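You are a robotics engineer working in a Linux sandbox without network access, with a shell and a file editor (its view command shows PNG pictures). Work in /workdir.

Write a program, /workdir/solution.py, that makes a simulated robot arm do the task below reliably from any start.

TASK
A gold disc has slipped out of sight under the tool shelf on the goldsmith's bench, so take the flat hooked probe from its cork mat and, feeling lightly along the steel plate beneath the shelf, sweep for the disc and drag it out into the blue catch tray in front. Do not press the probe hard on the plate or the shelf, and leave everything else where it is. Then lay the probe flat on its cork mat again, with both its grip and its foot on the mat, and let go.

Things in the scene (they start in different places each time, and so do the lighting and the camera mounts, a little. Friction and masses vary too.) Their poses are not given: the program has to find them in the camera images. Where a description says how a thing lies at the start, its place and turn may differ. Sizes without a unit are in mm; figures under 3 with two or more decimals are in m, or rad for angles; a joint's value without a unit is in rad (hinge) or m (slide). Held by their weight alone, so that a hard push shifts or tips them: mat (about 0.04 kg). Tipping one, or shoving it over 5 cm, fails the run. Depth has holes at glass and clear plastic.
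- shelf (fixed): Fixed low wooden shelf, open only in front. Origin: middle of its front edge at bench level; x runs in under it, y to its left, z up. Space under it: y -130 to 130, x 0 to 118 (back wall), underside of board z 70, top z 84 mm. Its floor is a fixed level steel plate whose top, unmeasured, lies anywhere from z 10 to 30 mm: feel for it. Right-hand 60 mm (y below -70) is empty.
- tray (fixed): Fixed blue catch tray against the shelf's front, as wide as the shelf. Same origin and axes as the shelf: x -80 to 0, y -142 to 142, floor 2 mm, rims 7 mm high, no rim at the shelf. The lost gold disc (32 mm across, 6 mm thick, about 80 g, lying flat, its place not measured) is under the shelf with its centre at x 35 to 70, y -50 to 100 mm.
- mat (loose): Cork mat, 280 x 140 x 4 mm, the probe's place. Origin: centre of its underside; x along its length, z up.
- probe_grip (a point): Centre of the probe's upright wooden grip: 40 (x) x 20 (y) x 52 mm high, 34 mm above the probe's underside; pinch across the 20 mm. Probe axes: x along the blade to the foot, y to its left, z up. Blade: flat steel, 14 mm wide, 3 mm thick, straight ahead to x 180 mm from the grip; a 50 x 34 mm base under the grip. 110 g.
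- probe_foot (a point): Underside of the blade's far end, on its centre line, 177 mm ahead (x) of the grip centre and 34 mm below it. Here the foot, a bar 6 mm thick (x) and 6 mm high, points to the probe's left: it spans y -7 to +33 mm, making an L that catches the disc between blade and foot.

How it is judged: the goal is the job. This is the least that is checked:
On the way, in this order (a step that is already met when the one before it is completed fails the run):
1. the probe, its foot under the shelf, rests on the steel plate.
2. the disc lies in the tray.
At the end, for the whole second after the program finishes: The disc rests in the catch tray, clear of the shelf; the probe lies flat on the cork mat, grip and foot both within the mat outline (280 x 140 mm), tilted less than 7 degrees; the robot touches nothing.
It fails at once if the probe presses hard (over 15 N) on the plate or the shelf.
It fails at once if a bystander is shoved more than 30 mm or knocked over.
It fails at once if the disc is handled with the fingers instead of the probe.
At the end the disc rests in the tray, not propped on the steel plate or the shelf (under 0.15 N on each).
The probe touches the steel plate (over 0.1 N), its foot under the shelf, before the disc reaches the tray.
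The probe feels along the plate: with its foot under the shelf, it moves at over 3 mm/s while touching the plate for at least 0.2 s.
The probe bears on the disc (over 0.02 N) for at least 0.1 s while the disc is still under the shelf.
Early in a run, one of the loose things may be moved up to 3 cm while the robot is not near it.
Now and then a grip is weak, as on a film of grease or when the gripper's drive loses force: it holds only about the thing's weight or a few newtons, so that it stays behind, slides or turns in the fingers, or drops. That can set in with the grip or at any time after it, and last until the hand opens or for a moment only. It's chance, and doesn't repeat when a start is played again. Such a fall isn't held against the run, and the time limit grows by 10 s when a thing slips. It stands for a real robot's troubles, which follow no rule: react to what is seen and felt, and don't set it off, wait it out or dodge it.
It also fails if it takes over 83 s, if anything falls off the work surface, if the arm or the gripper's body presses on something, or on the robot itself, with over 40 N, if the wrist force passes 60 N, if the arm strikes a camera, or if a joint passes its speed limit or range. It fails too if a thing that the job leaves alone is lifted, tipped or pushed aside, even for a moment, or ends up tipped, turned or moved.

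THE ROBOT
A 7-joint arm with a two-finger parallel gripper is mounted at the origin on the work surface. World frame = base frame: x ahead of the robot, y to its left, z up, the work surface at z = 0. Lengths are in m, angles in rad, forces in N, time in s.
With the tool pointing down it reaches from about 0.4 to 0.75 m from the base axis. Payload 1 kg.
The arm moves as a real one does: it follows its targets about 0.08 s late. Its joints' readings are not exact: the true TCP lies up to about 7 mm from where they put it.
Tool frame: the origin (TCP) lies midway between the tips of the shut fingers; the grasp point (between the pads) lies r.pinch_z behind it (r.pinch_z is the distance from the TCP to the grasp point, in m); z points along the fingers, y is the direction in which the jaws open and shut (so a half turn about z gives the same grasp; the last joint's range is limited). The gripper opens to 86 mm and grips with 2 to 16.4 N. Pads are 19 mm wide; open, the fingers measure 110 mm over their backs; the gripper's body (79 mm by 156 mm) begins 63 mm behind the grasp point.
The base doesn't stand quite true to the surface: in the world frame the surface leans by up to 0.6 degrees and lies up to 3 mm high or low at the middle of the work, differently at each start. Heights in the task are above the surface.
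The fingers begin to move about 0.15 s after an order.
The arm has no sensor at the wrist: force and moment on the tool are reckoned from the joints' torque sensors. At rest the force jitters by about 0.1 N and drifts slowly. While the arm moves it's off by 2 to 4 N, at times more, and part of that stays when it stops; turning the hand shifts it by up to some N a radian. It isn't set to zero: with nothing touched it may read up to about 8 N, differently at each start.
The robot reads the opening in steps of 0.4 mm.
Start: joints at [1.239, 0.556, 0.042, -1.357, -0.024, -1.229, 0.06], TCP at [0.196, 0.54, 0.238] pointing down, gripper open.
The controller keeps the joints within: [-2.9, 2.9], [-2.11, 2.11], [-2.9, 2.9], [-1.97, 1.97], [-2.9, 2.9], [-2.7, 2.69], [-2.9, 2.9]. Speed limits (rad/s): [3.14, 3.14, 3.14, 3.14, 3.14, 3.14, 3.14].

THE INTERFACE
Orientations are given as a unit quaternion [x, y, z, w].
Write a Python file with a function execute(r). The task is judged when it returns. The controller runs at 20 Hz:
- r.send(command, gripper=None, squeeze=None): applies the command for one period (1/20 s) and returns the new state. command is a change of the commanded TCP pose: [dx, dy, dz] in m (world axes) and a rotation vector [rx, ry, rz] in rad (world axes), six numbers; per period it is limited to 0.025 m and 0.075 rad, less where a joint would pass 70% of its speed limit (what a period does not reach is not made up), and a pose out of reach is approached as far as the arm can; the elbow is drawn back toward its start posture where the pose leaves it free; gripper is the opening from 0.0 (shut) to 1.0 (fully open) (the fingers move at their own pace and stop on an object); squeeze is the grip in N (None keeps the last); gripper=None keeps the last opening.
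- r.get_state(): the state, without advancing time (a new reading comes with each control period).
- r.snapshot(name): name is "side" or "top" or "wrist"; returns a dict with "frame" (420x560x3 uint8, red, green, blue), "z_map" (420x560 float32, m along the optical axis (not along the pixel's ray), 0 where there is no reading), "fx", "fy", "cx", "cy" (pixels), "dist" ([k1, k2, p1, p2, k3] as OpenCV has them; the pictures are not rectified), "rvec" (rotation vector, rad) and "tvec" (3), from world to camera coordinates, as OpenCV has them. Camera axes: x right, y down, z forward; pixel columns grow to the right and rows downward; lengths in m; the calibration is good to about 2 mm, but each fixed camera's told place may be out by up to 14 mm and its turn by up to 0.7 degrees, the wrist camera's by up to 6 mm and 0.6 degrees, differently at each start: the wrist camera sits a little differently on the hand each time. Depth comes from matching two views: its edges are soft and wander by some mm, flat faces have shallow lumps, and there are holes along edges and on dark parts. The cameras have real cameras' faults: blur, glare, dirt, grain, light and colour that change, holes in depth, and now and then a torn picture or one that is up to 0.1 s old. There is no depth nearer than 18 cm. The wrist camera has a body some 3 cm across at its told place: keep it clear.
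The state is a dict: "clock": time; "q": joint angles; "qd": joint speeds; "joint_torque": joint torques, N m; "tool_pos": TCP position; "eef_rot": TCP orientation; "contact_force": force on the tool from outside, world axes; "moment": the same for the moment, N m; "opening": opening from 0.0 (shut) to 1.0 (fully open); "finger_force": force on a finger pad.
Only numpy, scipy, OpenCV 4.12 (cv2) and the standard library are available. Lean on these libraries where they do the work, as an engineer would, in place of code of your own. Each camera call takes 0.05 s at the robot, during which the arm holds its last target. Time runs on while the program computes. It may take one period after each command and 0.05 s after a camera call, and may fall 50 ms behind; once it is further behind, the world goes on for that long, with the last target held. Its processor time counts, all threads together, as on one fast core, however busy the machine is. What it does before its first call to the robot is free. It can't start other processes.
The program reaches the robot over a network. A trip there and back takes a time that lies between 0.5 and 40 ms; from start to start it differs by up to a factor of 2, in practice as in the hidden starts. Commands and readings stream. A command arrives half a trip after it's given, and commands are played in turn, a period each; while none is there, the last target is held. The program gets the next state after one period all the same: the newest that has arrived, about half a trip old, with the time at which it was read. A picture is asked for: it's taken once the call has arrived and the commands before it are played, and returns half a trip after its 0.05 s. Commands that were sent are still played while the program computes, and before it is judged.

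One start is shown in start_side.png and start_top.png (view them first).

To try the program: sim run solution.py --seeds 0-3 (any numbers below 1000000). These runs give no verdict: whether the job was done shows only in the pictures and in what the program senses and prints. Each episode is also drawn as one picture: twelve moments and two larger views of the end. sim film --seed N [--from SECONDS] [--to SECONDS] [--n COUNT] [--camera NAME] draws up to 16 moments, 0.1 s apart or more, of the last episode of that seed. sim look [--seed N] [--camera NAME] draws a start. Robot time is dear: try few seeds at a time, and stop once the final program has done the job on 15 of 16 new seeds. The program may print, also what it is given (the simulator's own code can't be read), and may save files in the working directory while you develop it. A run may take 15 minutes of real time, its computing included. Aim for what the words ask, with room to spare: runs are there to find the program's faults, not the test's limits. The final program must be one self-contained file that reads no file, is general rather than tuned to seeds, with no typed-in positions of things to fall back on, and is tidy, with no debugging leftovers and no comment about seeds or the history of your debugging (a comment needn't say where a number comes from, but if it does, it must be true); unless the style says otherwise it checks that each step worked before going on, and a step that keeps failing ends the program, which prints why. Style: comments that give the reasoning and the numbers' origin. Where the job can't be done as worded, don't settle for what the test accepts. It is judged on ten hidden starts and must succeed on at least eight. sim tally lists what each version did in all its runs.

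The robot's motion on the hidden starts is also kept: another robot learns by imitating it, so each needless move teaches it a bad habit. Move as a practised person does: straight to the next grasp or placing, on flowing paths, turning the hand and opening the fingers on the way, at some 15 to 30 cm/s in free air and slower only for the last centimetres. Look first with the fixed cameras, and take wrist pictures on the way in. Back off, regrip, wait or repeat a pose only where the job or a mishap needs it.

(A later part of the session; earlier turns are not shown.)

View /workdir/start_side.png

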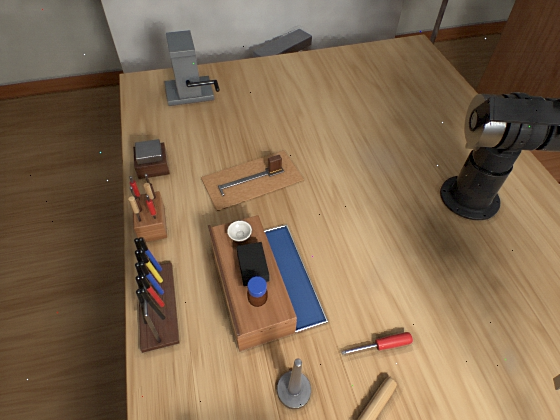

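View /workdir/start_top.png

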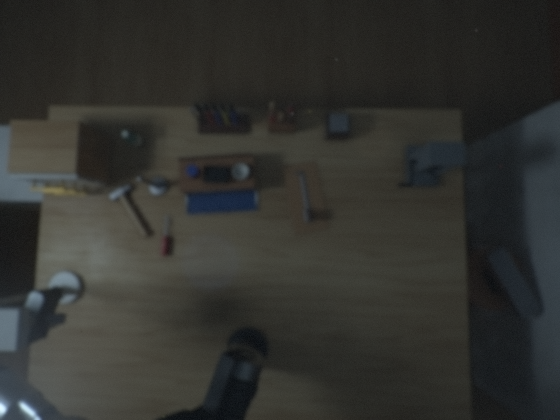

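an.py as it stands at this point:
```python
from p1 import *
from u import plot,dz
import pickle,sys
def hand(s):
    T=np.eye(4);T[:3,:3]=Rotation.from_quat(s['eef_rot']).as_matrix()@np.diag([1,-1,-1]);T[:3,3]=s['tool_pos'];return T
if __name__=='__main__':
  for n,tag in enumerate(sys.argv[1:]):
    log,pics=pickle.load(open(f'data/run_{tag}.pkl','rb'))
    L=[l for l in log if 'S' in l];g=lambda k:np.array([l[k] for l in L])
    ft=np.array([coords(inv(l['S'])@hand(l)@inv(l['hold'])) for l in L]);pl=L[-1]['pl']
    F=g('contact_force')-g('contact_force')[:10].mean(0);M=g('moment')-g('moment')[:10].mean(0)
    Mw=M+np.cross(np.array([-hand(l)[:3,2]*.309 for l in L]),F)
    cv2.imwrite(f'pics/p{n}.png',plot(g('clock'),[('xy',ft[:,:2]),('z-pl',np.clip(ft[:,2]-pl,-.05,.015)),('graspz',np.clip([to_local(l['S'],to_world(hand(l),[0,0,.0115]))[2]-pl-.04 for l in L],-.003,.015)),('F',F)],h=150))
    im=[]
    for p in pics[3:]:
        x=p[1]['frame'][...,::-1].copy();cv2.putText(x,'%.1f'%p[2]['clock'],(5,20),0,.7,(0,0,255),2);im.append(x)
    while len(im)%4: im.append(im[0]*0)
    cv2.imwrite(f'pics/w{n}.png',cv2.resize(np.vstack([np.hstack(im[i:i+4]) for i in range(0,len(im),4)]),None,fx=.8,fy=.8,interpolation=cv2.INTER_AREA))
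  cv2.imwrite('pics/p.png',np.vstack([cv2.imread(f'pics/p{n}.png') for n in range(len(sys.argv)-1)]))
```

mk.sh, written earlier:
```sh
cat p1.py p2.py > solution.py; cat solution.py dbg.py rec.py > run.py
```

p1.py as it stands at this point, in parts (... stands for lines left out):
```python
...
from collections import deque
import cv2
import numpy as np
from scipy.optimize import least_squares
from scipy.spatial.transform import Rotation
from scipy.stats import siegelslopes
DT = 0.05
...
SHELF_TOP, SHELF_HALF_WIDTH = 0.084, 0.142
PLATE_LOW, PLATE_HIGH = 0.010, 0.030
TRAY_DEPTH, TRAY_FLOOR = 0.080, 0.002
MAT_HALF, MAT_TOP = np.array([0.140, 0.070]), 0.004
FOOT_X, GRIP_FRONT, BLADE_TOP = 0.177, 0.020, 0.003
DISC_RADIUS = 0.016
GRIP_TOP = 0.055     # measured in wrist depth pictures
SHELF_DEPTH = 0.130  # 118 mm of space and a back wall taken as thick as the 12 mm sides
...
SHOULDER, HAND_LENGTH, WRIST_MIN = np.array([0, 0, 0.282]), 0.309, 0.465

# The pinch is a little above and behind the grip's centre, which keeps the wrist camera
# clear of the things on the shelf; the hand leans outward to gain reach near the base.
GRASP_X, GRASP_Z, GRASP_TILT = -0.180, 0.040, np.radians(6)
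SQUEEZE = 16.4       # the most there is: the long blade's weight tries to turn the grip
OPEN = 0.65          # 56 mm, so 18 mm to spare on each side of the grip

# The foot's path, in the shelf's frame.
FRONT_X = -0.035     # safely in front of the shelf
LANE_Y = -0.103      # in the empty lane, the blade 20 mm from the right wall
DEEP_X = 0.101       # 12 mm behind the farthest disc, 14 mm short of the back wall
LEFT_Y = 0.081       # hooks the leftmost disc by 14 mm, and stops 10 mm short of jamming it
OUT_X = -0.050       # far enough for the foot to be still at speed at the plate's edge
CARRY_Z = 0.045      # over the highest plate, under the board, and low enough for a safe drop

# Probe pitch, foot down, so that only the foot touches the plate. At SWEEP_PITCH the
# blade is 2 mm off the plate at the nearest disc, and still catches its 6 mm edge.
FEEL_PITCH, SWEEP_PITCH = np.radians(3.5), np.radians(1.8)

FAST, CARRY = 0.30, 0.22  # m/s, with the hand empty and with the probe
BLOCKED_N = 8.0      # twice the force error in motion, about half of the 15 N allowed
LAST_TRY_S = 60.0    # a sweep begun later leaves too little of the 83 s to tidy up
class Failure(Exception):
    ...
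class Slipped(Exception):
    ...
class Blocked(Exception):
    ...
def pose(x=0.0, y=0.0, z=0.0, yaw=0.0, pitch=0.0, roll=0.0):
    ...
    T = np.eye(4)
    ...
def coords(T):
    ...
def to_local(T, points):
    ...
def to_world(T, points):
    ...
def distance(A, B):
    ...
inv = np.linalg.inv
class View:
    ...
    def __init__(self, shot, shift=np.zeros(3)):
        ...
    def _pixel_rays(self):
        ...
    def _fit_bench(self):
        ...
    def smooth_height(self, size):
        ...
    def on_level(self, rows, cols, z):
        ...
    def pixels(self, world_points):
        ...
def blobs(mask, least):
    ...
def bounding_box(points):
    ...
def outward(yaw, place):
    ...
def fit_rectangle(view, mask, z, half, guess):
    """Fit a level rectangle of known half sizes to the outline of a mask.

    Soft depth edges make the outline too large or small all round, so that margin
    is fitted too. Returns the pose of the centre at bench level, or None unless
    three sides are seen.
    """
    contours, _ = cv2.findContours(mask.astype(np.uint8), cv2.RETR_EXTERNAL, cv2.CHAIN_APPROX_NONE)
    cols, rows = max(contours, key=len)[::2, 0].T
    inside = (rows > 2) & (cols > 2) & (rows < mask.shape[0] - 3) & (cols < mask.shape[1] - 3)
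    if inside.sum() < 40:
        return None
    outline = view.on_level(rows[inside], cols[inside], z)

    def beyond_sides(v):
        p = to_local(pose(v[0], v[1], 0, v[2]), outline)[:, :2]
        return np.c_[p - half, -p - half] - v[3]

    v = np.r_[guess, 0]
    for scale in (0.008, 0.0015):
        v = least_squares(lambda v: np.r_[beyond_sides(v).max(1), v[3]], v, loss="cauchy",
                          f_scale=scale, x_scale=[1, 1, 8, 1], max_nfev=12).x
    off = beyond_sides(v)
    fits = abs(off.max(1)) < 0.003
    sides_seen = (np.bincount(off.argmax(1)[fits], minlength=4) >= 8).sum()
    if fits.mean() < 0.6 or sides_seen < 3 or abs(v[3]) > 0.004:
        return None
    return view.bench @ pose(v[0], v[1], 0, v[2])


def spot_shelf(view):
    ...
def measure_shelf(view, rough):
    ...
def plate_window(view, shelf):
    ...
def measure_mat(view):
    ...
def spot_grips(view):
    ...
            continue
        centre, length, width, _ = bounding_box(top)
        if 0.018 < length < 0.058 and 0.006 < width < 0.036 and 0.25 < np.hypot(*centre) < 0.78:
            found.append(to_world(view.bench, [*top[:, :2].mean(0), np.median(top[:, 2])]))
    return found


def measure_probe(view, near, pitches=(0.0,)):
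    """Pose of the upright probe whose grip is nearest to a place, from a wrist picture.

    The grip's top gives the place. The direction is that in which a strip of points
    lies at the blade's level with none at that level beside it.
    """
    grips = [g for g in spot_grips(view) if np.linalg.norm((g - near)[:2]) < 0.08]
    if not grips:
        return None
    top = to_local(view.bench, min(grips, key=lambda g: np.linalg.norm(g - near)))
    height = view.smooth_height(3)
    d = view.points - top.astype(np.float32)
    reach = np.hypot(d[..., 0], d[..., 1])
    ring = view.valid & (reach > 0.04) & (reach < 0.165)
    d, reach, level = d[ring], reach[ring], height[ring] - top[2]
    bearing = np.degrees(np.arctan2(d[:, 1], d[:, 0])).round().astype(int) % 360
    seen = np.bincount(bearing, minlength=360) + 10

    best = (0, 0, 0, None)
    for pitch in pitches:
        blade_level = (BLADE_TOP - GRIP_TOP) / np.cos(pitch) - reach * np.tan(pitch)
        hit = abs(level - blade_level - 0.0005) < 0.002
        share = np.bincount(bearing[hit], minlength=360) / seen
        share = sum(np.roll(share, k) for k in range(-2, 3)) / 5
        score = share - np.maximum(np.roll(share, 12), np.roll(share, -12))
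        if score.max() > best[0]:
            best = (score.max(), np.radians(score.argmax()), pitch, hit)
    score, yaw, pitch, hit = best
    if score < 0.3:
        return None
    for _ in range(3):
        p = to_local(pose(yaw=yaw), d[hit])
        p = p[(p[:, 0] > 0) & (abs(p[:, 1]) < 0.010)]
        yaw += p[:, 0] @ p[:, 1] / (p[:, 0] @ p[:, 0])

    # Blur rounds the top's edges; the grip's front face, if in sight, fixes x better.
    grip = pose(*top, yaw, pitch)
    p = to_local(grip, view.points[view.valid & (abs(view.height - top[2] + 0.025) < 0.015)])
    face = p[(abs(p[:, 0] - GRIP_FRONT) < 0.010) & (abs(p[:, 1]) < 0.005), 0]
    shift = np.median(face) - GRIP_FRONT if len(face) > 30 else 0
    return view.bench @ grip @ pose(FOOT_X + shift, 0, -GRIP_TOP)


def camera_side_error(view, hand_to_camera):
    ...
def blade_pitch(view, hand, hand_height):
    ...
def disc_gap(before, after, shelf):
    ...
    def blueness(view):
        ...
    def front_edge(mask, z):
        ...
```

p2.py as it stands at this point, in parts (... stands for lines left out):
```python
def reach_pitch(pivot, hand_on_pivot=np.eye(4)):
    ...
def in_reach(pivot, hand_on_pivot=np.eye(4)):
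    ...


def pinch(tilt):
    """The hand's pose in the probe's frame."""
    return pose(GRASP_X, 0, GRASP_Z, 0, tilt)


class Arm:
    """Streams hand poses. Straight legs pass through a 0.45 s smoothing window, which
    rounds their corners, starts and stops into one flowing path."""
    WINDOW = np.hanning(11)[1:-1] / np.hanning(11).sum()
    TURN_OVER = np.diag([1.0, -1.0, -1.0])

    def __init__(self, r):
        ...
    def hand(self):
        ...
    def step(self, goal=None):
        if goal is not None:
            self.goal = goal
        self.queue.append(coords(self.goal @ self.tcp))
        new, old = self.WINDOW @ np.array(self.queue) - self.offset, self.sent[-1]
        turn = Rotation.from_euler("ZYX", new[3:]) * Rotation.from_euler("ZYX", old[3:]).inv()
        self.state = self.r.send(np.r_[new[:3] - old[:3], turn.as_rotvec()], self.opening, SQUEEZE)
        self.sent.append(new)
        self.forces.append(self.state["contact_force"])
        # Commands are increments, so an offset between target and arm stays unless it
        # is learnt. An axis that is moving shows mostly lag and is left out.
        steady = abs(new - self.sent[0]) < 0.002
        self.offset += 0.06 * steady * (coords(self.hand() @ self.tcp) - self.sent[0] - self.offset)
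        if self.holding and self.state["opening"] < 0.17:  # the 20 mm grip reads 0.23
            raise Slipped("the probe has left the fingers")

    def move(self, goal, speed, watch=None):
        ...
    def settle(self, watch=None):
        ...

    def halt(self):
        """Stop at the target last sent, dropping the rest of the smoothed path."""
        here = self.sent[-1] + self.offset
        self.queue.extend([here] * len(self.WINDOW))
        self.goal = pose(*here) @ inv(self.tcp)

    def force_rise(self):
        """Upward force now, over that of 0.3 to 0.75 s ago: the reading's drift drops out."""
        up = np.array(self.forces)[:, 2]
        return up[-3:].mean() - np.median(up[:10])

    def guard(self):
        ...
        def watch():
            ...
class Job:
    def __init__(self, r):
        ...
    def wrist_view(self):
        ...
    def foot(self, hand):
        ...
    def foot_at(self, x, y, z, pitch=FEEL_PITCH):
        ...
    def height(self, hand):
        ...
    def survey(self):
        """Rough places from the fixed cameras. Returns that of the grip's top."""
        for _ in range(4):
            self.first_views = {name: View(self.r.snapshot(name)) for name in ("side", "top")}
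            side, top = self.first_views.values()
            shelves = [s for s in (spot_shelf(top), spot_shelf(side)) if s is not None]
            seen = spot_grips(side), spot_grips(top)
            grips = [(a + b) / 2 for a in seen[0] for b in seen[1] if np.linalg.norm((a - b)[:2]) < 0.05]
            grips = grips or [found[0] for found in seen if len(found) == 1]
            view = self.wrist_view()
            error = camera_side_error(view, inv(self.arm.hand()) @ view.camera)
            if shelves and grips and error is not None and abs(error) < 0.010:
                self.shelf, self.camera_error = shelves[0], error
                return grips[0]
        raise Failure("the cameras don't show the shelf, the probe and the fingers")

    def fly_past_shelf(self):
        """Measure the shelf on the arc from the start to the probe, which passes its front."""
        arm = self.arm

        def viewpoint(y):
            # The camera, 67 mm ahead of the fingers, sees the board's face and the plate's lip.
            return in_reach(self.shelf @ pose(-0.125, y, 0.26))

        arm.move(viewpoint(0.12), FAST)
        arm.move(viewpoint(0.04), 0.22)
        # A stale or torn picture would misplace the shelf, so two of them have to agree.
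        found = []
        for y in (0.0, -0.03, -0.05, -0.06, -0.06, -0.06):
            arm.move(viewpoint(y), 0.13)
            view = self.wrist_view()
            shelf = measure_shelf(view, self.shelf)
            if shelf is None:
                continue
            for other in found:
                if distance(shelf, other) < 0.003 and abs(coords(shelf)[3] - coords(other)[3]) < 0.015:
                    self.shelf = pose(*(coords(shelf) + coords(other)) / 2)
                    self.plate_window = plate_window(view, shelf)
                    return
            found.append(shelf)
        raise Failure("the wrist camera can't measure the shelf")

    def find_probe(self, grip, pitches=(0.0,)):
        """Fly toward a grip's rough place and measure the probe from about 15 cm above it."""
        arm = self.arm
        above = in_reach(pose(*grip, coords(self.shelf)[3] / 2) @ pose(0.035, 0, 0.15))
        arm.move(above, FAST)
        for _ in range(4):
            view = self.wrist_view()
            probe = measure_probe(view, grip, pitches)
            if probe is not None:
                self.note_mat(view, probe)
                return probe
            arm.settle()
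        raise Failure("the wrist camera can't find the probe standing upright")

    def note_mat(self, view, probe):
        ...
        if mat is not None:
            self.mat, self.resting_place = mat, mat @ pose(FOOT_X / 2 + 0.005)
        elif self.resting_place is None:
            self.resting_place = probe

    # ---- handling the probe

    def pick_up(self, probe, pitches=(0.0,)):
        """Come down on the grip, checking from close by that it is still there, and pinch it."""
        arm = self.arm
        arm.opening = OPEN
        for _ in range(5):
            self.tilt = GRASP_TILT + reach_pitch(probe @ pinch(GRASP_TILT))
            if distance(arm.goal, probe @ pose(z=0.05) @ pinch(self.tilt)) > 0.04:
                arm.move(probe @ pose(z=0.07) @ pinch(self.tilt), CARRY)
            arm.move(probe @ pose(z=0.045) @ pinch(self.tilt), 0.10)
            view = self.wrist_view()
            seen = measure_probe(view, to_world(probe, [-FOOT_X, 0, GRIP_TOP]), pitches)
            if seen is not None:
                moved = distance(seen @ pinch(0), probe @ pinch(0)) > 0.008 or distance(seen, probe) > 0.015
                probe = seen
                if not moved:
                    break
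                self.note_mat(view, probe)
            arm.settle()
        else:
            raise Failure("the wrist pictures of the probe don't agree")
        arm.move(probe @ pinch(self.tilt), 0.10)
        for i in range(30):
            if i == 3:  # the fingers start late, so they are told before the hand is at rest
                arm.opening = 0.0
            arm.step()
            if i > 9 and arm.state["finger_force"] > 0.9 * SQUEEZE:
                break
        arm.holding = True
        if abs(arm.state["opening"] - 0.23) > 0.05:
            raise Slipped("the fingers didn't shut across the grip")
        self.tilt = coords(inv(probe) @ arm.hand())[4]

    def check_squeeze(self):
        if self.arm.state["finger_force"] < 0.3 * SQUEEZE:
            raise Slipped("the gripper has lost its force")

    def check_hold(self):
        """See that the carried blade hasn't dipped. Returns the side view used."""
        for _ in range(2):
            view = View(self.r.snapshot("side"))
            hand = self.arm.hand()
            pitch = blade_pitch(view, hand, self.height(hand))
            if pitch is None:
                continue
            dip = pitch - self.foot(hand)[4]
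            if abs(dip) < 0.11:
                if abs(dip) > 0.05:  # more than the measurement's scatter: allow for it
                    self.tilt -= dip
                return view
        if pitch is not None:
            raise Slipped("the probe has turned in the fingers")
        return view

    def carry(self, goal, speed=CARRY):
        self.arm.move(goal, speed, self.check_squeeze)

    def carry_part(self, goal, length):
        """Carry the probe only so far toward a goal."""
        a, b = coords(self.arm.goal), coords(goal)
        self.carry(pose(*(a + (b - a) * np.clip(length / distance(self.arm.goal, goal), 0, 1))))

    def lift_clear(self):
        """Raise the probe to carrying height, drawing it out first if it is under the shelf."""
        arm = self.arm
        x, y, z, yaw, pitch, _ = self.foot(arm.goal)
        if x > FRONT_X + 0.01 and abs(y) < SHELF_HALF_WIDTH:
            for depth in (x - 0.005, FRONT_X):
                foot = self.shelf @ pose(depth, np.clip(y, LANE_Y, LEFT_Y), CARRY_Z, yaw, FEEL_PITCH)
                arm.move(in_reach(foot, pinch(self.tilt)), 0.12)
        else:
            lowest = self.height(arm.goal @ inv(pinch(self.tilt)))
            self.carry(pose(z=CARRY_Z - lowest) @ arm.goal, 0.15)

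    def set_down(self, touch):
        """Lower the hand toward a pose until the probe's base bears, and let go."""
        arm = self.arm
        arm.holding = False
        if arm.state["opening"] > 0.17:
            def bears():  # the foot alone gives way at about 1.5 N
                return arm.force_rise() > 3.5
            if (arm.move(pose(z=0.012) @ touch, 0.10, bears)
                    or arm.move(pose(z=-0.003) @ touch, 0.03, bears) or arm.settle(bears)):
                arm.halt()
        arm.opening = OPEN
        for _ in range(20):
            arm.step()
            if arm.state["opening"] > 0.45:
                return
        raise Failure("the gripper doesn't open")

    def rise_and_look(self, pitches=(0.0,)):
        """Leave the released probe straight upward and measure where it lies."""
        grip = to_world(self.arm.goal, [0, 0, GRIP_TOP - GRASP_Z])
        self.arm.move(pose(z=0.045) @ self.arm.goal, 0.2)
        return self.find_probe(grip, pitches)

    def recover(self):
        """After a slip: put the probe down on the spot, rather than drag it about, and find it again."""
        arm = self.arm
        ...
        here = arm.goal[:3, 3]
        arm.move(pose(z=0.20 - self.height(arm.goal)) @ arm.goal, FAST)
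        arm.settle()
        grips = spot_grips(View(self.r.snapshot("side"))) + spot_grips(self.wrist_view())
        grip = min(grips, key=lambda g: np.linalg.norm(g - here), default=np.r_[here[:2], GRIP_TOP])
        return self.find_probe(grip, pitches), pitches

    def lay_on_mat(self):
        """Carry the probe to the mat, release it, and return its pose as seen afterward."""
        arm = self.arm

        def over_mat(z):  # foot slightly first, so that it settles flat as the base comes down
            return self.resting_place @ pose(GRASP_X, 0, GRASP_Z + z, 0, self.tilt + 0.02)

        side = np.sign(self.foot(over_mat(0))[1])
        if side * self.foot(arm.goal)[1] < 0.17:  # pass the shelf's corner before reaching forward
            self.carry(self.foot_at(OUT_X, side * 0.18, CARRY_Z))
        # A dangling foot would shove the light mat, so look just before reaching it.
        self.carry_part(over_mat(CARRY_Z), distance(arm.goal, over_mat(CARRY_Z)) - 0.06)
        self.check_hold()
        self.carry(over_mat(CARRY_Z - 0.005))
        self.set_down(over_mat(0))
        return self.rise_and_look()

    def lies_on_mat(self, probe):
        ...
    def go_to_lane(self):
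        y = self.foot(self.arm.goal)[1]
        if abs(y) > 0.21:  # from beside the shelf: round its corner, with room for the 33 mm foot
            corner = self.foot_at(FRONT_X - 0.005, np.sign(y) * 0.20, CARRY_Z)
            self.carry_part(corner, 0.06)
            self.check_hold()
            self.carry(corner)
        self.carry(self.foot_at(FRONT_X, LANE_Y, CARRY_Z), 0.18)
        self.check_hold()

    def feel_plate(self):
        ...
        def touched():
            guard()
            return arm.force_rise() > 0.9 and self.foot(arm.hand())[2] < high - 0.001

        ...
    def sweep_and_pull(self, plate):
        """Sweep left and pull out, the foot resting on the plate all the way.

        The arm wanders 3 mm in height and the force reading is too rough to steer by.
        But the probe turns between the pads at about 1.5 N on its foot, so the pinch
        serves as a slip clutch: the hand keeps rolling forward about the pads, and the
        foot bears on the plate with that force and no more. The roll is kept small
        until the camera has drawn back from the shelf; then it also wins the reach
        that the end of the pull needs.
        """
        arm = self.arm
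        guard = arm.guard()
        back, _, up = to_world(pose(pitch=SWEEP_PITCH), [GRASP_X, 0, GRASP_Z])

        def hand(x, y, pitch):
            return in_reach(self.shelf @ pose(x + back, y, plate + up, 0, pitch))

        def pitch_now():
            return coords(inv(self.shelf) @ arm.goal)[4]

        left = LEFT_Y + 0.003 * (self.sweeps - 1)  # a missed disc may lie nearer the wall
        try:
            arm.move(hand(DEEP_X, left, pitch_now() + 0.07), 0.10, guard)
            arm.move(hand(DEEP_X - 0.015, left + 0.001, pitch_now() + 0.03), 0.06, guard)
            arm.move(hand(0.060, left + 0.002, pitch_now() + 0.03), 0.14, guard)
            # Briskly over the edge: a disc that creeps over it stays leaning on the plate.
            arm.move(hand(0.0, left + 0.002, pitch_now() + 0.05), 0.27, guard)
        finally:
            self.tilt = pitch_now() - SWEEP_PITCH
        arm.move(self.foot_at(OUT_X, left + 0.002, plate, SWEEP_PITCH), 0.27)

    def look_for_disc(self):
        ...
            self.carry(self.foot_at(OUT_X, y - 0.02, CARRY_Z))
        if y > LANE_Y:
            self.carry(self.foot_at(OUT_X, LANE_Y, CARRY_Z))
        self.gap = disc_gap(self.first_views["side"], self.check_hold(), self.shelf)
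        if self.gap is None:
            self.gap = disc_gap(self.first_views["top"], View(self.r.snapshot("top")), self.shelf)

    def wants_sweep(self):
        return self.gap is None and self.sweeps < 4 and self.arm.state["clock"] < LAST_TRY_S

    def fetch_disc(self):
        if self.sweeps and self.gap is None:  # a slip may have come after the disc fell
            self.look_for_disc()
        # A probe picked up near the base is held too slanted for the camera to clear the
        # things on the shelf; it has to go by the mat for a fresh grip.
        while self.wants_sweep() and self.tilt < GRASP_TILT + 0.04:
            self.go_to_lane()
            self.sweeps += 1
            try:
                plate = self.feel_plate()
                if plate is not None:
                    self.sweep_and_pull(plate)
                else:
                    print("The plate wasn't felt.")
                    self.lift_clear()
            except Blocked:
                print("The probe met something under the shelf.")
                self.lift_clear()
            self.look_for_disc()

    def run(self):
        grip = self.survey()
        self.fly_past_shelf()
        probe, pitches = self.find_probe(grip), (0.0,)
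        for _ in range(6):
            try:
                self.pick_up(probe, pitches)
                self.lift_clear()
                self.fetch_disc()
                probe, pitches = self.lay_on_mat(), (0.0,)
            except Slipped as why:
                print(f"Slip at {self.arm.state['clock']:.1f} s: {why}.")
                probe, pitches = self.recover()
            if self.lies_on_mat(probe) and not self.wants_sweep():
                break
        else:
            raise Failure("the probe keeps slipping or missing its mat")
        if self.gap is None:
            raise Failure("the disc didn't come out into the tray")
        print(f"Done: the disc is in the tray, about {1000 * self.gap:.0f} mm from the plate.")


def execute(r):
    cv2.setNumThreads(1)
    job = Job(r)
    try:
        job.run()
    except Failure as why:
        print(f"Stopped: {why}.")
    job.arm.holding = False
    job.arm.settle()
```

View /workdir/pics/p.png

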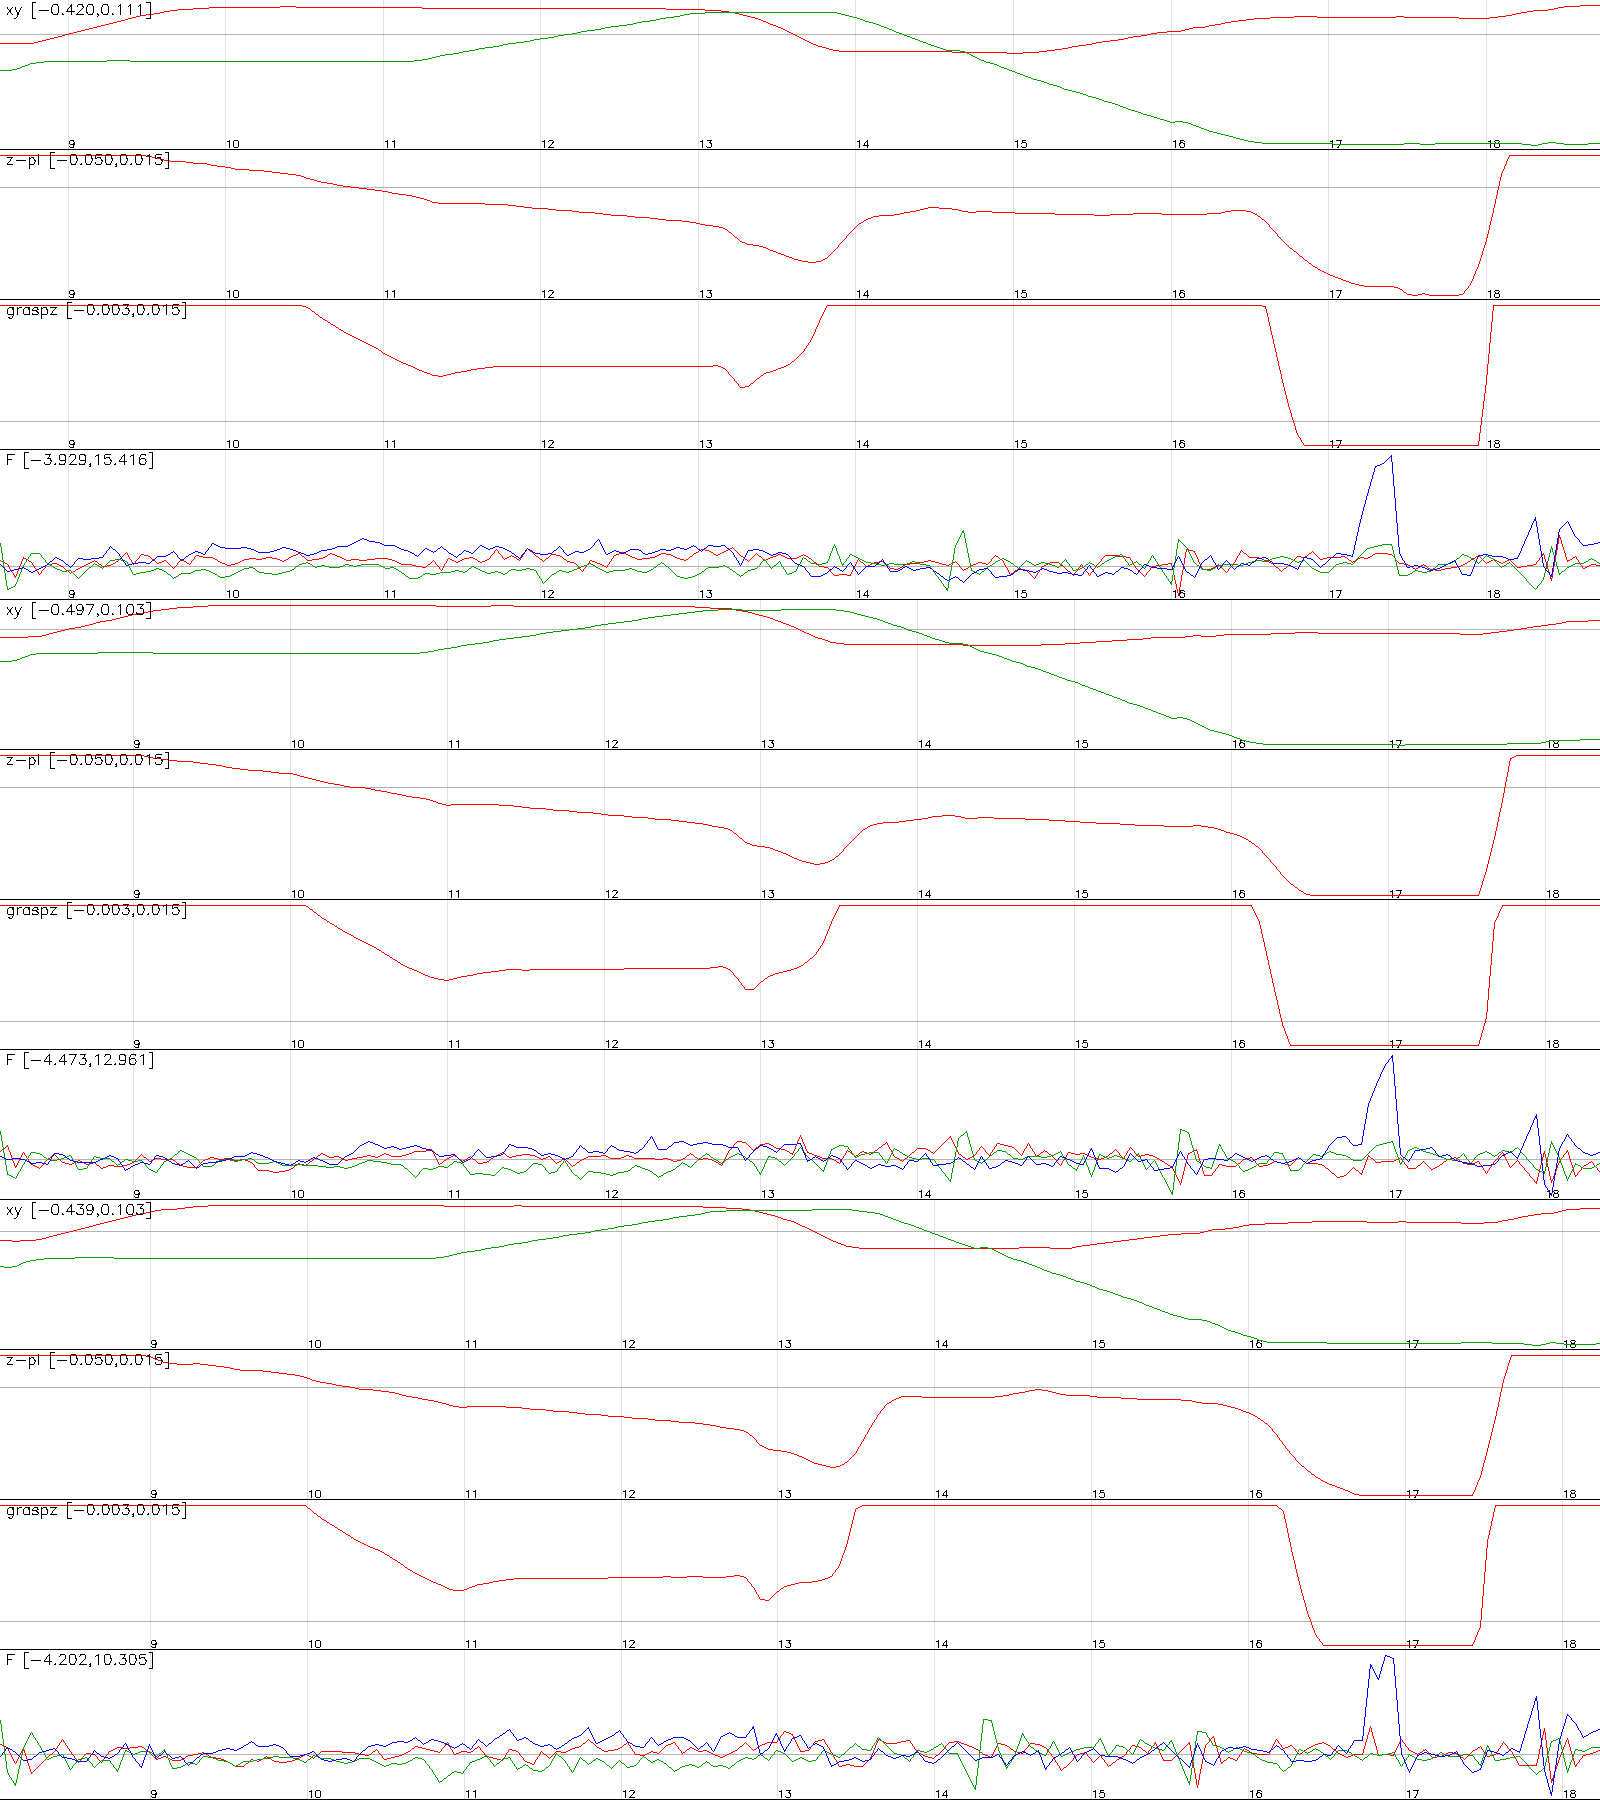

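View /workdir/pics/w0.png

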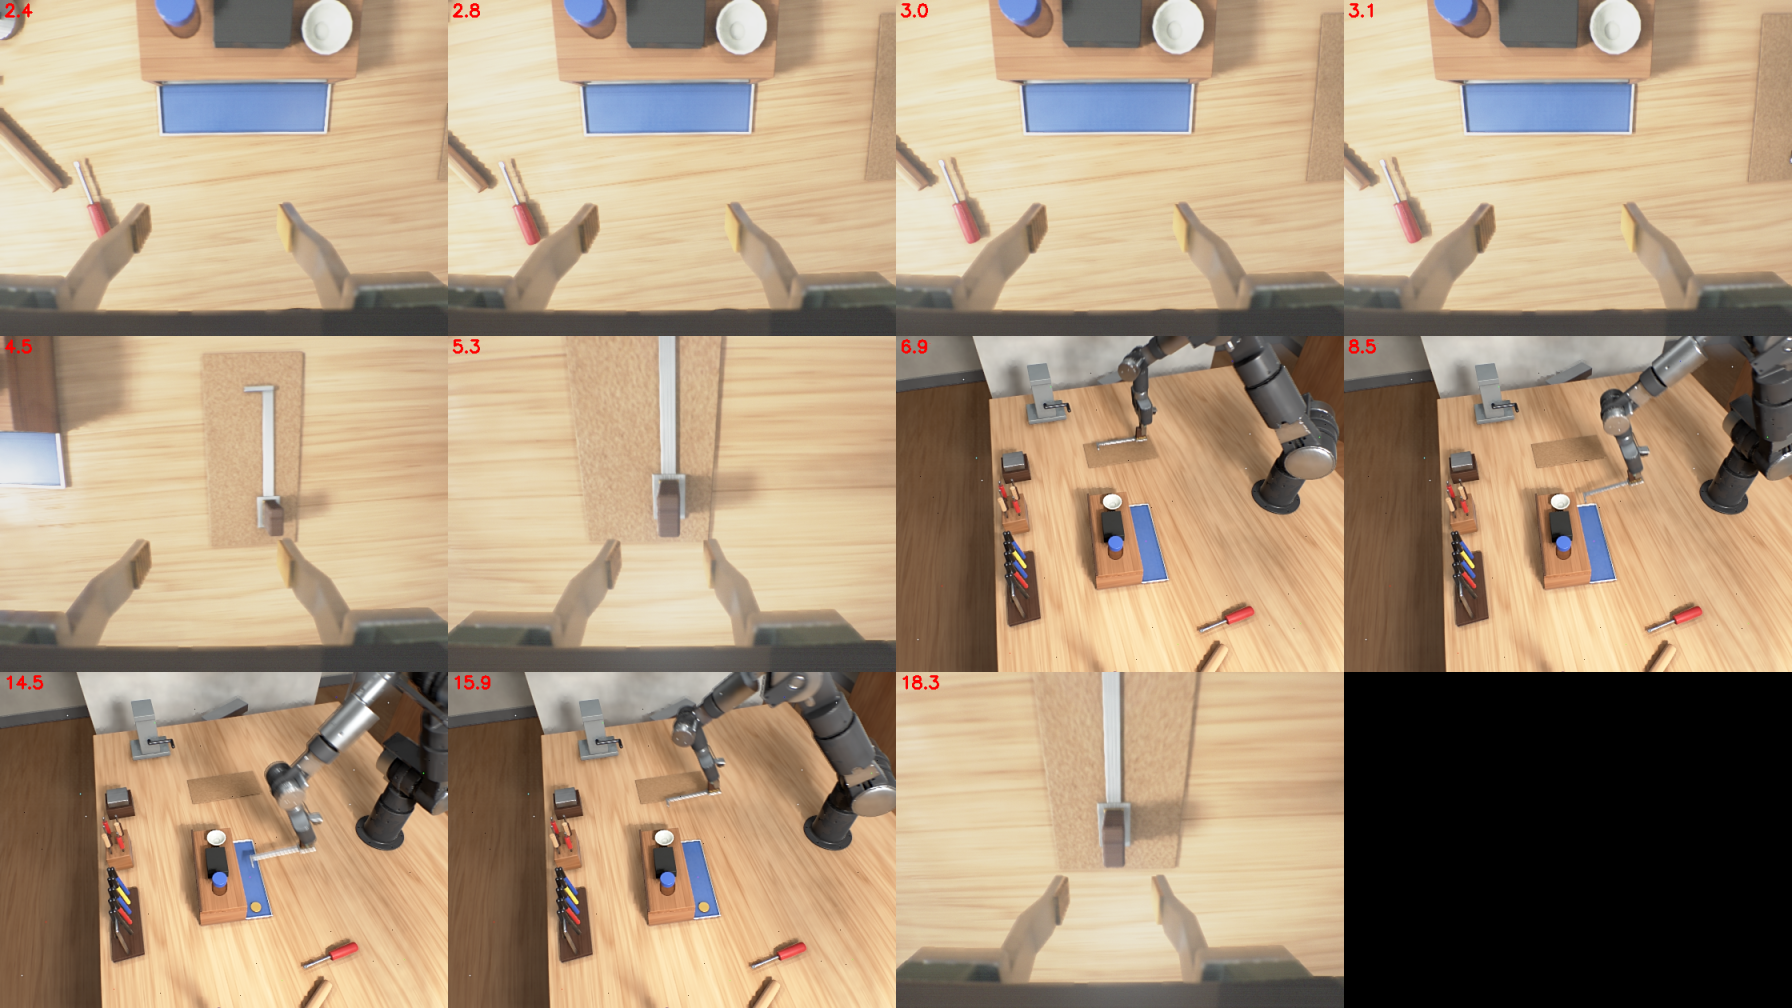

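```bash
cd /workdir; cat > t6.py <<'E'
from an import *
import p1
src=open('p1.py').read().replace("    if fits.mean() < 0.6 or","    print(v,guess,fits.mean(),np.bincount(off.argmax(1)[fits]))\n    if fits.mean() < 0.6 or");exec(src)
log,pics=pickle.load(open('data/run_-0.12339.pkl','rb'));S=spot_shelf(View(pics[1][1]))
for p in pics[3:7]: o=measure_shelf(View(p[1]),S)
E
python3 t6.py; cat > clr.py <<'E'
from an import *
from scipy.spatial import cKDTree
for tag in sys.argv[1:]:
    log,pics=pickle.load(open(tag,'rb'));L=[l for l in log if 'S' in l]
    if not L: continue
    S=L[0]['S'];v=View(pics[3][1]);p=to_local(inv(v.bench)@S,v.points[v.height>.08]);p=p[(abs(p[:,1])<.3)&(p[:,0]>-.1)];T=cKDTree(p)
    cam=np.array([to_local(S,to_world(hand(l),[.067,-.008,.145])) for l in log]);d=T.query(cam)[0]
    body=min(np.linalg.norm(np.maximum(abs(to_local(inv(S)@hand(l),p[::5])-[0,0,.175])-[.04,.078,.1],0),axis=1).min() for l in log[::2])
    print(tag,'plate %.3f'%L[0]['pl'],'cam centre clearance %.3f'%d.min(),'body %.3f'%body,'jar front %.3f'%np.percentile(p[(p[:,2]>.135)&(abs(p[:,1])<.14),0],1),'q4 %.3f'%min(l['q'][3] for l in log),'q6 %.2f'%max(l['q'][5] for l in log))
E
python3 clr.py data/run_*
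```

```text
[ 0.58796209  0.05292057 -0.11458295 -0.00209918] [ 0.61470904  0.05035881 -0.12145191] 1.0 [  0  48 131  48]
[ 0.58829709  0.05334506 -0.11462189 -0.00192581] [ 0.61471179  0.05036925 -0.1214405 ] 0.761744966442953 [  0  48 132  47]
[ 0.58848566  0.05371572 -0.11409449 -0.00193805] [ 0.61471236  0.05037585 -0.12143295] 0.7694915254237288 [  0  47 133  47]
[ 0.5884269   0.05375524 -0.11607681 -0.00187485] [ 0.61471244  0.05038064 -0.12142734] 0.7713310580204779 [  0  47 132  47]
Traceback (most recent call last):
  File "/workdir/clr.py", line 9, in <module>
    print(tag,'plate %.3f'%L[0]['pl'],'cam centre clearance %.3f'%d.min(),'body %.3f'%body,'jar front %.3f'%np.percentile(p[(p[:,2]>.135)&(abs(p[:,1])<.14),0],1),'q4 %.3f'%min(l['q'][3] for l in log),'q6 %.2f'%max(l['q'][5] for l in log))
                                                                                                            ~~~~~~~~~~~~~^^^^^^^^^^^^^^^^^^^^^^^^^^^^^^^^^^^^^^^^
IndexError: index -1 is out of bounds for axis 0 with size 0
```

```bash
cd /workdir; cat >> t6.py <<'E'
im=[]
for p in pics[3:7]:
    v=View(p[1],np.array([0,.001,0]));o=measure_shelf(v,S);print(o is None,(~v.valid)[:8].sum(1));im.append(dz(np.where(v.valid,v.height,np.nan),0,.15)[:200])
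cv2.imwrite('pics/a.png',np.vstack([np.hstack(im[:2]),np.hstack(im[2:])]))
E
python3 t6.py | tail -8; python3 clr.py data/run_-0.12339.pkl data/run_-0.09578.pkl data/run_-0.13571.pkl
```

View /workdir/pics/a.png

```text
[ 0.5879619   0.05392065 -0.11458295 -0.00209918] [ 0.61470885  0.05035898 -0.12145191] 1.0 [  0  48 131  48]
False [10  7  9  8 10  7  5  6]
[ 0.5882969   0.05434516 -0.11462189 -0.00192581] [ 0.61471159  0.05036944 -0.1214405 ] 0.761744966442953 [  0  48 132  47]
False [ 9 10  8  8  8 10 13  9]
[ 0.58848546  0.05471582 -0.11409449 -0.00193805] [ 0.61471216  0.05037606 -0.12143295] 0.7694915254237288 [  0  47 133  47]
False [10 13 12 11 12 12 18 16]
[ 0.58842669  0.05475535 -0.11607681 -0.00187485] [ 0.61471223  0.05038085 -0.12142734] 0.7713310580204779 [  0  47 132  47]
False [12 12 11 10 12 14 13 12]
data/run_-0.12339.pkl plate 0.024 cam centre clearance 0.051 body 0.046 jar front 0.048 q4 -1.932 q6 -0.84
Traceback (most recent call last):
  File "/workdir/clr.py", line 9, in <module>
    print(tag,'plate %.3f'%L[0]['pl'],'cam centre clearance %.3f'%d.min(),'body %.3f'%body,'jar front %.3f'%np.percentile(p[(p[:,2]>.135)&(abs(p[:,1])<.14),0],1),'q4 %.3f'%min(l['q'][3] for l in log),'q6 %.2f'%max(l['q'][5] for l in log))
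                                                                                                            ~~~~~~~~~~~~~^^^^^^^^^^^^^^^^^^^^^^^^^^^^^^^^^^^^^^^^
IndexError: index -1 is out of bounds for axis 0 with size 0
```

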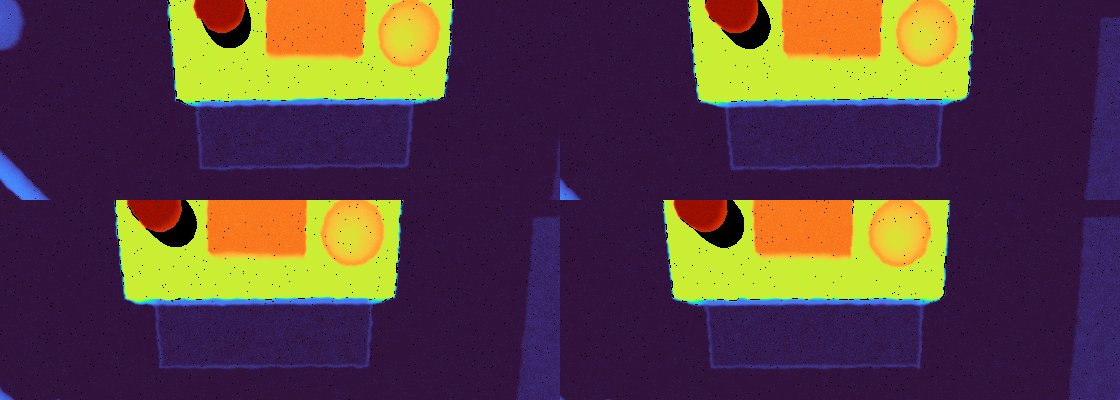

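```bash
cd /workdir; cat > ed.py <<'E'
def rep(f,a,b):
    s=open(f).read();assert s.count(a)==1,(s.count(a),a);open(f,'w').write(s.replace(a,b))
def between(f,a,b,new):
    s=open(f).read();i=s.index(a);j=s.index(b,i);open(f,'w').write(s[:i]+new+s[j:])
E
python3 - <<'E'
from ed import *
between('p1.py',"    for scale in (0.008, 0.0015):","    off = beyond_sides(v)",'''    for loss, scale in (("soft_l1", 0.003), ("cauchy", 0.0015)):
        v = v + least_squares(lambda dv: np.r_[beyond_sides(v + dv).max(1), v[3] + dv[3]], np.zeros(4),
                              loss=loss, f_scale=scale, x_scale=[0.01, 0.01, 0.08, 0.002], max_nfev=20).x
''')
rep('p1.py',"fits.mean() < 0.6","fits.mean() < 0.5")
rep('p1.py',"CARRY_Z = 0.045 ","CARRY_Z = 0.048 ")
between('p2.py',"    def check_hold","    def carry(",'''    def check_hold(self):
        """See that the carried blade hasn't dipped. Returns the side view used.

        Readings on the move scatter by up to 0.06 rad, so a larger one is checked at rest.
        A smaller dip (13 mm at the foot) still clears the plate, which then takes it out.
        """
        for at_rest in (False, True):
            if at_rest:
                self.arm.halt()
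                for _ in range(4):
                    self.arm.step()
            view = View(self.r.snapshot("side"))
            hand = self.arm.hand()
            pitch = blade_pitch(view, hand, self.height(hand))
            if pitch is not None and pitch - self.foot(hand)[4] < 0.07:
                return view
        if pitch is None:  # hidden, or lost in a depth hole; the fingers still feel the grip
            return view
        raise Slipped("the probe has turned in the fingers")

''')
rep('p2.py','''        self.carry(self.foot_at(FRONT_X, LANE_Y, CARRY_Z), 0.18)
''','''        mouth = self.foot_at(FRONT_X, LANE_Y, CARRY_Z)
        self.carry_part(mouth, distance(self.arm.goal, mouth) - 0.012)
        self.carry(mouth, 0.08)
''')
between('p2.py',"    def set_down","    def rise_and_look",'''    def set_down(self, touch):
        """Lower the hand to a pose at which the probe's base should bear, or until it does."""
        arm = self.arm
        arm.holding = False

        def bears():  # the foot alone gives way at about 1.5 N
            return arm.force_rise(1) > 3.5

        if arm.move(pose(z=0.006) @ touch, 0.10, bears) or arm.move(touch, 0.025, bears) or arm.settle(bears):
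            arm.halt()

    def let_go(self):
        arm = self.arm
        arm.holding, arm.opening = False, OPEN
        for _ in range(30):
            arm.step()
            if arm.state["opening"] > 0.45:
                return
        raise Failure("the gripper doesn't open")

''')
rep('p2.py',"def force_rise(self):","def force_rise(self, readings):");rep('p2.py',"up[-3:].mean()","up[-readings:].mean()");rep('p2.py',"arm.force_rise() > 0.9","arm.force_rise(3) > 0.9")
rep('p2.py','"""Upward force now, over that of 0.3 to 0.75 s ago: the reading\'s drift drops out."""','"""Upward force in the last readings, less that of 0.3 to 0.75 s ago: drift drops out."""')
between('p2.py',"    def rise_and_look","    def lay_on_mat",'''    def rise_and_look(self, pitches=FLAT):
        """Leave the released probe upward and measure where it lies."""
        arm = self.arm
        grip = to_world(arm.goal, [0, 0, GRIP_TOP - GRASP_Z])
        arm.move(pose(z=0.045) @ arm.goal, 0.2)
        arm.move(viewpoint(grip, coords(arm.goal)[3], 0.10), 0.2)
        arm.settle()
        return self.find_probe(grip, pitches)

    def recover(self):
        """After a slip: put the probe down on the spot, rather than drag it about, and find it again."""
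        arm = self.arm
        arm.halt()
        if arm.state["opening"] > EMPTY:
            if not self.under_shelf():
                self.set_down(in_reach(pose(z=GRASP_Z - self.height(arm.goal)) @ arm.goal))
            self.let_go()
            return self.rise_and_look(ASKEW)
        self.let_go()
        here, yaw = arm.goal[:3, 3], coords(arm.goal)[3]
        arm.move(pose(z=0.20 - self.height(arm.goal)) @ arm.goal, FAST)
        grips = [g for g in spot_grips(View(self.r.snapshot("side"))) if np.linalg.norm(g - here) < 0.25]
        grip = min(grips, key=lambda g: np.linalg.norm(g - here), default=np.r_[here[:2], GRIP_TOP])
        arm.move(viewpoint(grip, yaw, 0.15), FAST)
        arm.settle()
        return self.find_probe(grip, ASKEW)

''')
rep('p2.py',"        self.set_down(over_mat(0))\n","        self.set_down(over_mat(0))\n        self.let_go()\n")
between('p2.py',"    def find_probe","        for _ in range(4):\n            view = self.wrist_view()\n            probe",'''    def find_probe(self, grip, pitches):
        """Measure the probe whose grip is roughly at a place below the hand."""
''')
rep('p2.py','''                return probe
            arm.settle()''','''                return probe
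            self.arm.settle()''')
rep('p2.py','''class Arm:''','''def viewpoint(grip, yaw, height):
    """A hand pose from which the wrist camera sees the probe, its grip ahead of the fingers."""
    return in_reach(pose(*grip, yaw) @ pose(0.2 * height, 0, height))


class Arm:''')
s=open('p2.py').read();i=s.index("def fly_past_shelf");j=s.index("def find_probe");s=s[:i]+s[i:j].replace("viewpoint","abreast")+s[j:];open('p2.py','w').write(s)
rep('p2.py','''self.state["opening"] < 0.17:  # the 20 mm grip reads 0.23''','''self.state["opening"] < EMPTY:''')
rep('p2.py','''abs(arm.state["opening"] - 0.23) > 0.05''','''abs(arm.state["opening"] - ON_GRIP) > 0.05''')
rep('p1.py',"\n# The foot's path","""ON_GRIP, EMPTY = 20 / 86, 15 / 86  # openings: across the grip, and too narrow to be on it

# Probe pitches to search: on the mat, and after a slip, when it may lie across a rim or the plate's edge.
FLAT, ASKEW = (0.0,), np.radians(np.arange(-22, 5))

# The foot's path""")
rep('p1.py',"near, pitches=(0.0,))","near, pitches)")
rep('p2.py',"probe, pitches=(0.0,))","probe, pitches)")
between('p2.py',"    def lift_clear","            for depth in",'''    def under_shelf(self):
        x, y = self.foot(self.arm.goal)[:2]
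        return x > -0.015 and abs(y) < SHELF_HALF_WIDTH

    def lift_clear(self):
        """Raise the probe to carrying height, drawing it out first if it is under the shelf."""
        arm = self.arm
        x, y, _, yaw = self.foot(arm.goal)[:4]
        if self.under_shelf():
''')
rep('p2.py','''        try:
            arm.move(hand(DEEP_X, left, pitch_now() + 0.07), 0.10, guard)''','''        try:
            rise = plate + up - to_local(self.shelf, arm.goal[:3, 3])[2]
            if rise > 0.002:  # felt late: bring the grip back up, leaving the foot down
                arm.move(hand(DEEP_X, LANE_Y + 0.005, pitch_now() + min(rise / FOOT_X, 0.04)), 0.05, guard)
            arm.move(hand(DEEP_X, left, pitch_now() + 0.06), 0.10, guard)''')
between('p2.py',"    def wants_sweep","        # A probe picked up",'''    def disc_is_out(self):
        return self.gap is not None and self.gap > 0.001

    def wants_sweep(self):
        """A further sweep fetches a missed disc, or knocks down one that leans on the plate."""
        return not self.disc_is_out() and self.sweeps < 4 and self.arm.state["clock"] < LAST_TRY_S

    def fetch_disc(self):
        if self.sweeps and not self.disc_is_out():  # a slip may have come after the disc fell
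            self.look_for_disc()
''')
between('p2.py',"    def run(self)","\n\ndef execute",'''    def run(self):
        grip = self.survey()
        self.fly_past_shelf()
        self.arm.move(viewpoint(grip, 0.0, 0.15), FAST)
        probe, pitches = self.find_probe(grip, FLAT), FLAT
        for _ in range(6):
            try:
                self.pick_up(probe, pitches)
                self.lift_clear()
                self.fetch_disc()
                probe, pitches = self.lay_on_mat(), FLAT
            except Slipped as why:
                print(f"Slip at {self.arm.state['clock']:.1f} s: {why}.")
                probe, pitches = self.recover(), ASKEW
            if self.lies_on_mat(probe) and not self.wants_sweep():
                break
        else:
            raise Failure("the probe keeps slipping or missing its mat")
        if self.gap is None:
            raise Failure("the disc didn't come out into the tray")
        if not self.disc_is_out():
            raise Failure("the disc is in the tray but stays against the plate")
        print(f"Done: the probe is on its mat, the disc in the tray about {1000 * self.gap:.0f} mm from the plate.")
''')
rep('clr.py',",'jar front %.3f'%np.percentile(p[(p[:,2]>.135)&(abs(p[:,1])<.14),0],1)","")
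rep('clr.py',";T=cKDTree(p)",";p=np.r_[p,[[.04,y,.145] for y in np.arange(.05,.12,.001)]];T=cKDTree(p)")
E
cat > t6.py <<'E'
from an import *
import time
rng=np.random.default_rng(0)
for t in('-0.12339','-0.09578','-0.13571'):
  log,pics=pickle.load(open(f'data/run_{t}.pkl','rb'));S=log[-1]['S']
  for p in pics[3:5]:
    v=View(p[1]);t0=time.time();o=[measure_shelf(v,S@pose(*rng.uniform(-.032,.032,2),0,rng.uniform(-.05,.05))) for _ in range(25)]
    print(sum(x is None for x in o),np.ptp([coords(x) for x in o if x is not None],axis=0).round(4),(time.time()-t0)/25)
E
python3 t6.py; sh mk.sh; rm data/run_*; sim run run.py --seeds 5-10 | grep -v "measure_.*\["; python3 clr.py data/run_*
```

```text
0 [0. 0. 0. 0. 0. 0.] 0.014047794342041016
seed 5: ran (20.22 s, 0.05 s of it while the program computed)
  peaks (forces smoothed over 0.04 s; joint_speed as a share of its limit): {'wrist_N': 4.82, 'joint_speed': 0.26}
  printed:
    6.4 blade_pitch dip 0.012
    7.9 blade_pitch dip -0.024
    10.6 plate seen 0.0236 felt 0.02127384204381426 at 0.0193
    14.2 blade_pitch dip -0.019
    14.2 disc_gap 0.0184
    15.6 blade_pitch dip 0.017
    Done: the probe is on its mat, the disc in the tray about 18 mm from the plate.
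    tag -0.11620
seed 6: ran (20.44 s, 0.05 s of it while the program computed)
  peaks (forces smoothed over 0.04 s; joint_speed as a share of its limit): {'wrist_N': 8.03, 'joint_speed': 0.24}
  printed:
    6.8 blade_pitch dip 0.053
    8.5 blade_pitch dip 0.012
    10.9 plate seen 0.0236 felt 0.025929905248681606 at 0.0239
    14.5 blade_pitch dip 0.020
    14.5 disc_gap 0.0125
    16.0 blade_pitch dip 0.046
    Done: the probe is on its mat, the disc in the tray about 12 mm from the plate.
    tag -0.14377
seed 7: ran (21.87 s, 0.08 s of it while the program computed)
  peaks (forces smoothed over 0.04 s; joint_speed as a share of its limit): {'wrist_N': 5.74, 'joint_speed': 0.22}
  printed:
    7.0 blade_pitch dip 0.018
    9.2 blade_pitch dip -0.023
    11.8 plate seen 0.0103 felt 0.01082245166075614 at 0.0088
    15.4 blade_pitch dip -0.011
    15.4 disc_gap 0.0198
    17.5 blade_pitch dip 0.043
    Done: the probe is on its mat, the disc in the tray about 20 mm from the plate.
    tag -0.12478
seed 8: ran (31.27 s, 0.19 s of it while the program computed)
  peaks (forces smoothed over 0.04 s; joint_speed as a share of its limit): {'wrist_N': 9.61, 'joint_speed': 0.25}
  printed:
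    6.9 blade_pitch dip 0.061
    8.2 blade_pitch dip 0.181
    8.4 blade_pitch dip 0.180
    Slip at 8.4 s: the probe has turned in the fingers.
    13.7 blade_pitch dip 0.031
    18.6 blade_pitch dip 0.043
    19.9 blade_pitch dip 0.021
    22.1 plate seen 0.0192 felt 0.022171299412846564 at 0.0207
    25.7 blade_pitch dip 0.014
    25.7 disc_gap 0.0132
    26.9 blade_pitch dip 0.033
    Done: the probe is on its mat, the disc in the tray about 13 mm from the plate.
    tag -0.15410
seed 9: ran (5.31 s, 0.07 s of it while the program computed)
  peaks (forces smoothed over 0.04 s; joint_speed as a share of its limit): {'wrist_N': 2.45, 'joint_speed': 0.18}
  printed:
    2.6 measure_shelf None
    2.9 measure_shelf None
    3.1 measure_shelf None
    3.3 measure_shelf None
    3.4 measure_shelf None
    3.5 measure_shelf None
    Stopped: the wrist camera can't measure the shelf.
    tag -0.10302
seed 10: ran (18.63 s, 0.07 s of it while the program computed)
  peaks (forces smoothed over 0.04 s; joint_speed as a share of its limit): {'wrist_N': 7.86, 'joint_speed': 0.26}
  printed:
    2.5 measure_shelf None
    2.8 measure_shelf None
    3.0 measure_shelf None
    6.6 blade_pitch dip 0.007
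    7.6 blade_pitch dip 0.015
    9.8 plate seen 0.0239 felt 0.02688836815953254 at 0.0250
    13.4 blade_pitch dip 0.020
    13.4 disc_gap 0.0157
    14.3 blade_pitch dip 0.040
    Done: the probe is on its mat, the disc in the tray about 16 mm from the plate.
    tag -0.14338
seed 5 drawn, picture: /workdir/pics/film_19_5.png
seed 6 drawn, picture: /workdir/pics/film_19_6.png
seed 7 drawn, picture: /workdir/pics/film_19_7.png
seed 8 drawn, picture: /workdir/pics/film_19_8.png
seed 9 drawn, picture: /workdir/pics/film_19_9.png
seed 10 drawn, picture: /workdir/pics/film_19_10.png
6 run
data/run_-0.11620.pkl plate 0.024 cam centre clearance 0.043 body 0.043 q4 -1.931 q6 -0.81
data/run_-0.12478.pkl plate 0.010 cam centre clearance 0.033 body 0.035 q4 -1.911 q6 -0.91
data/run_-0.14338.pkl plate 0.024 cam centre clearance 0.048 body 0.047 q4 -1.881 q6 -0.69
data/run_-0.14377.pkl plate 0.024 cam centre clearance 0.047 body 0.047 q4 -1.908 q6 -0.86
data/run_-0.15410.pkl plate 0.019 cam centre clearance 0.040 body 0.043 q4 -1.914 q6 -0.66
Traceback (most recent call last):
  File "/workdir/t6.py", line 8, in <module>
    print(sum(x is None for x in o),np.ptp([coords(x) for x in o if x is not None],axis=0).round(4),(time.time()-t0)/25)
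                                    ~~~~~~^^^^^^^^^^^^^^^^^^^^^^^^^^^^^^^^^^^^^^^^^^^^^^^^
ValueError: zero-size array to reduction operation maximum which has no identity
```

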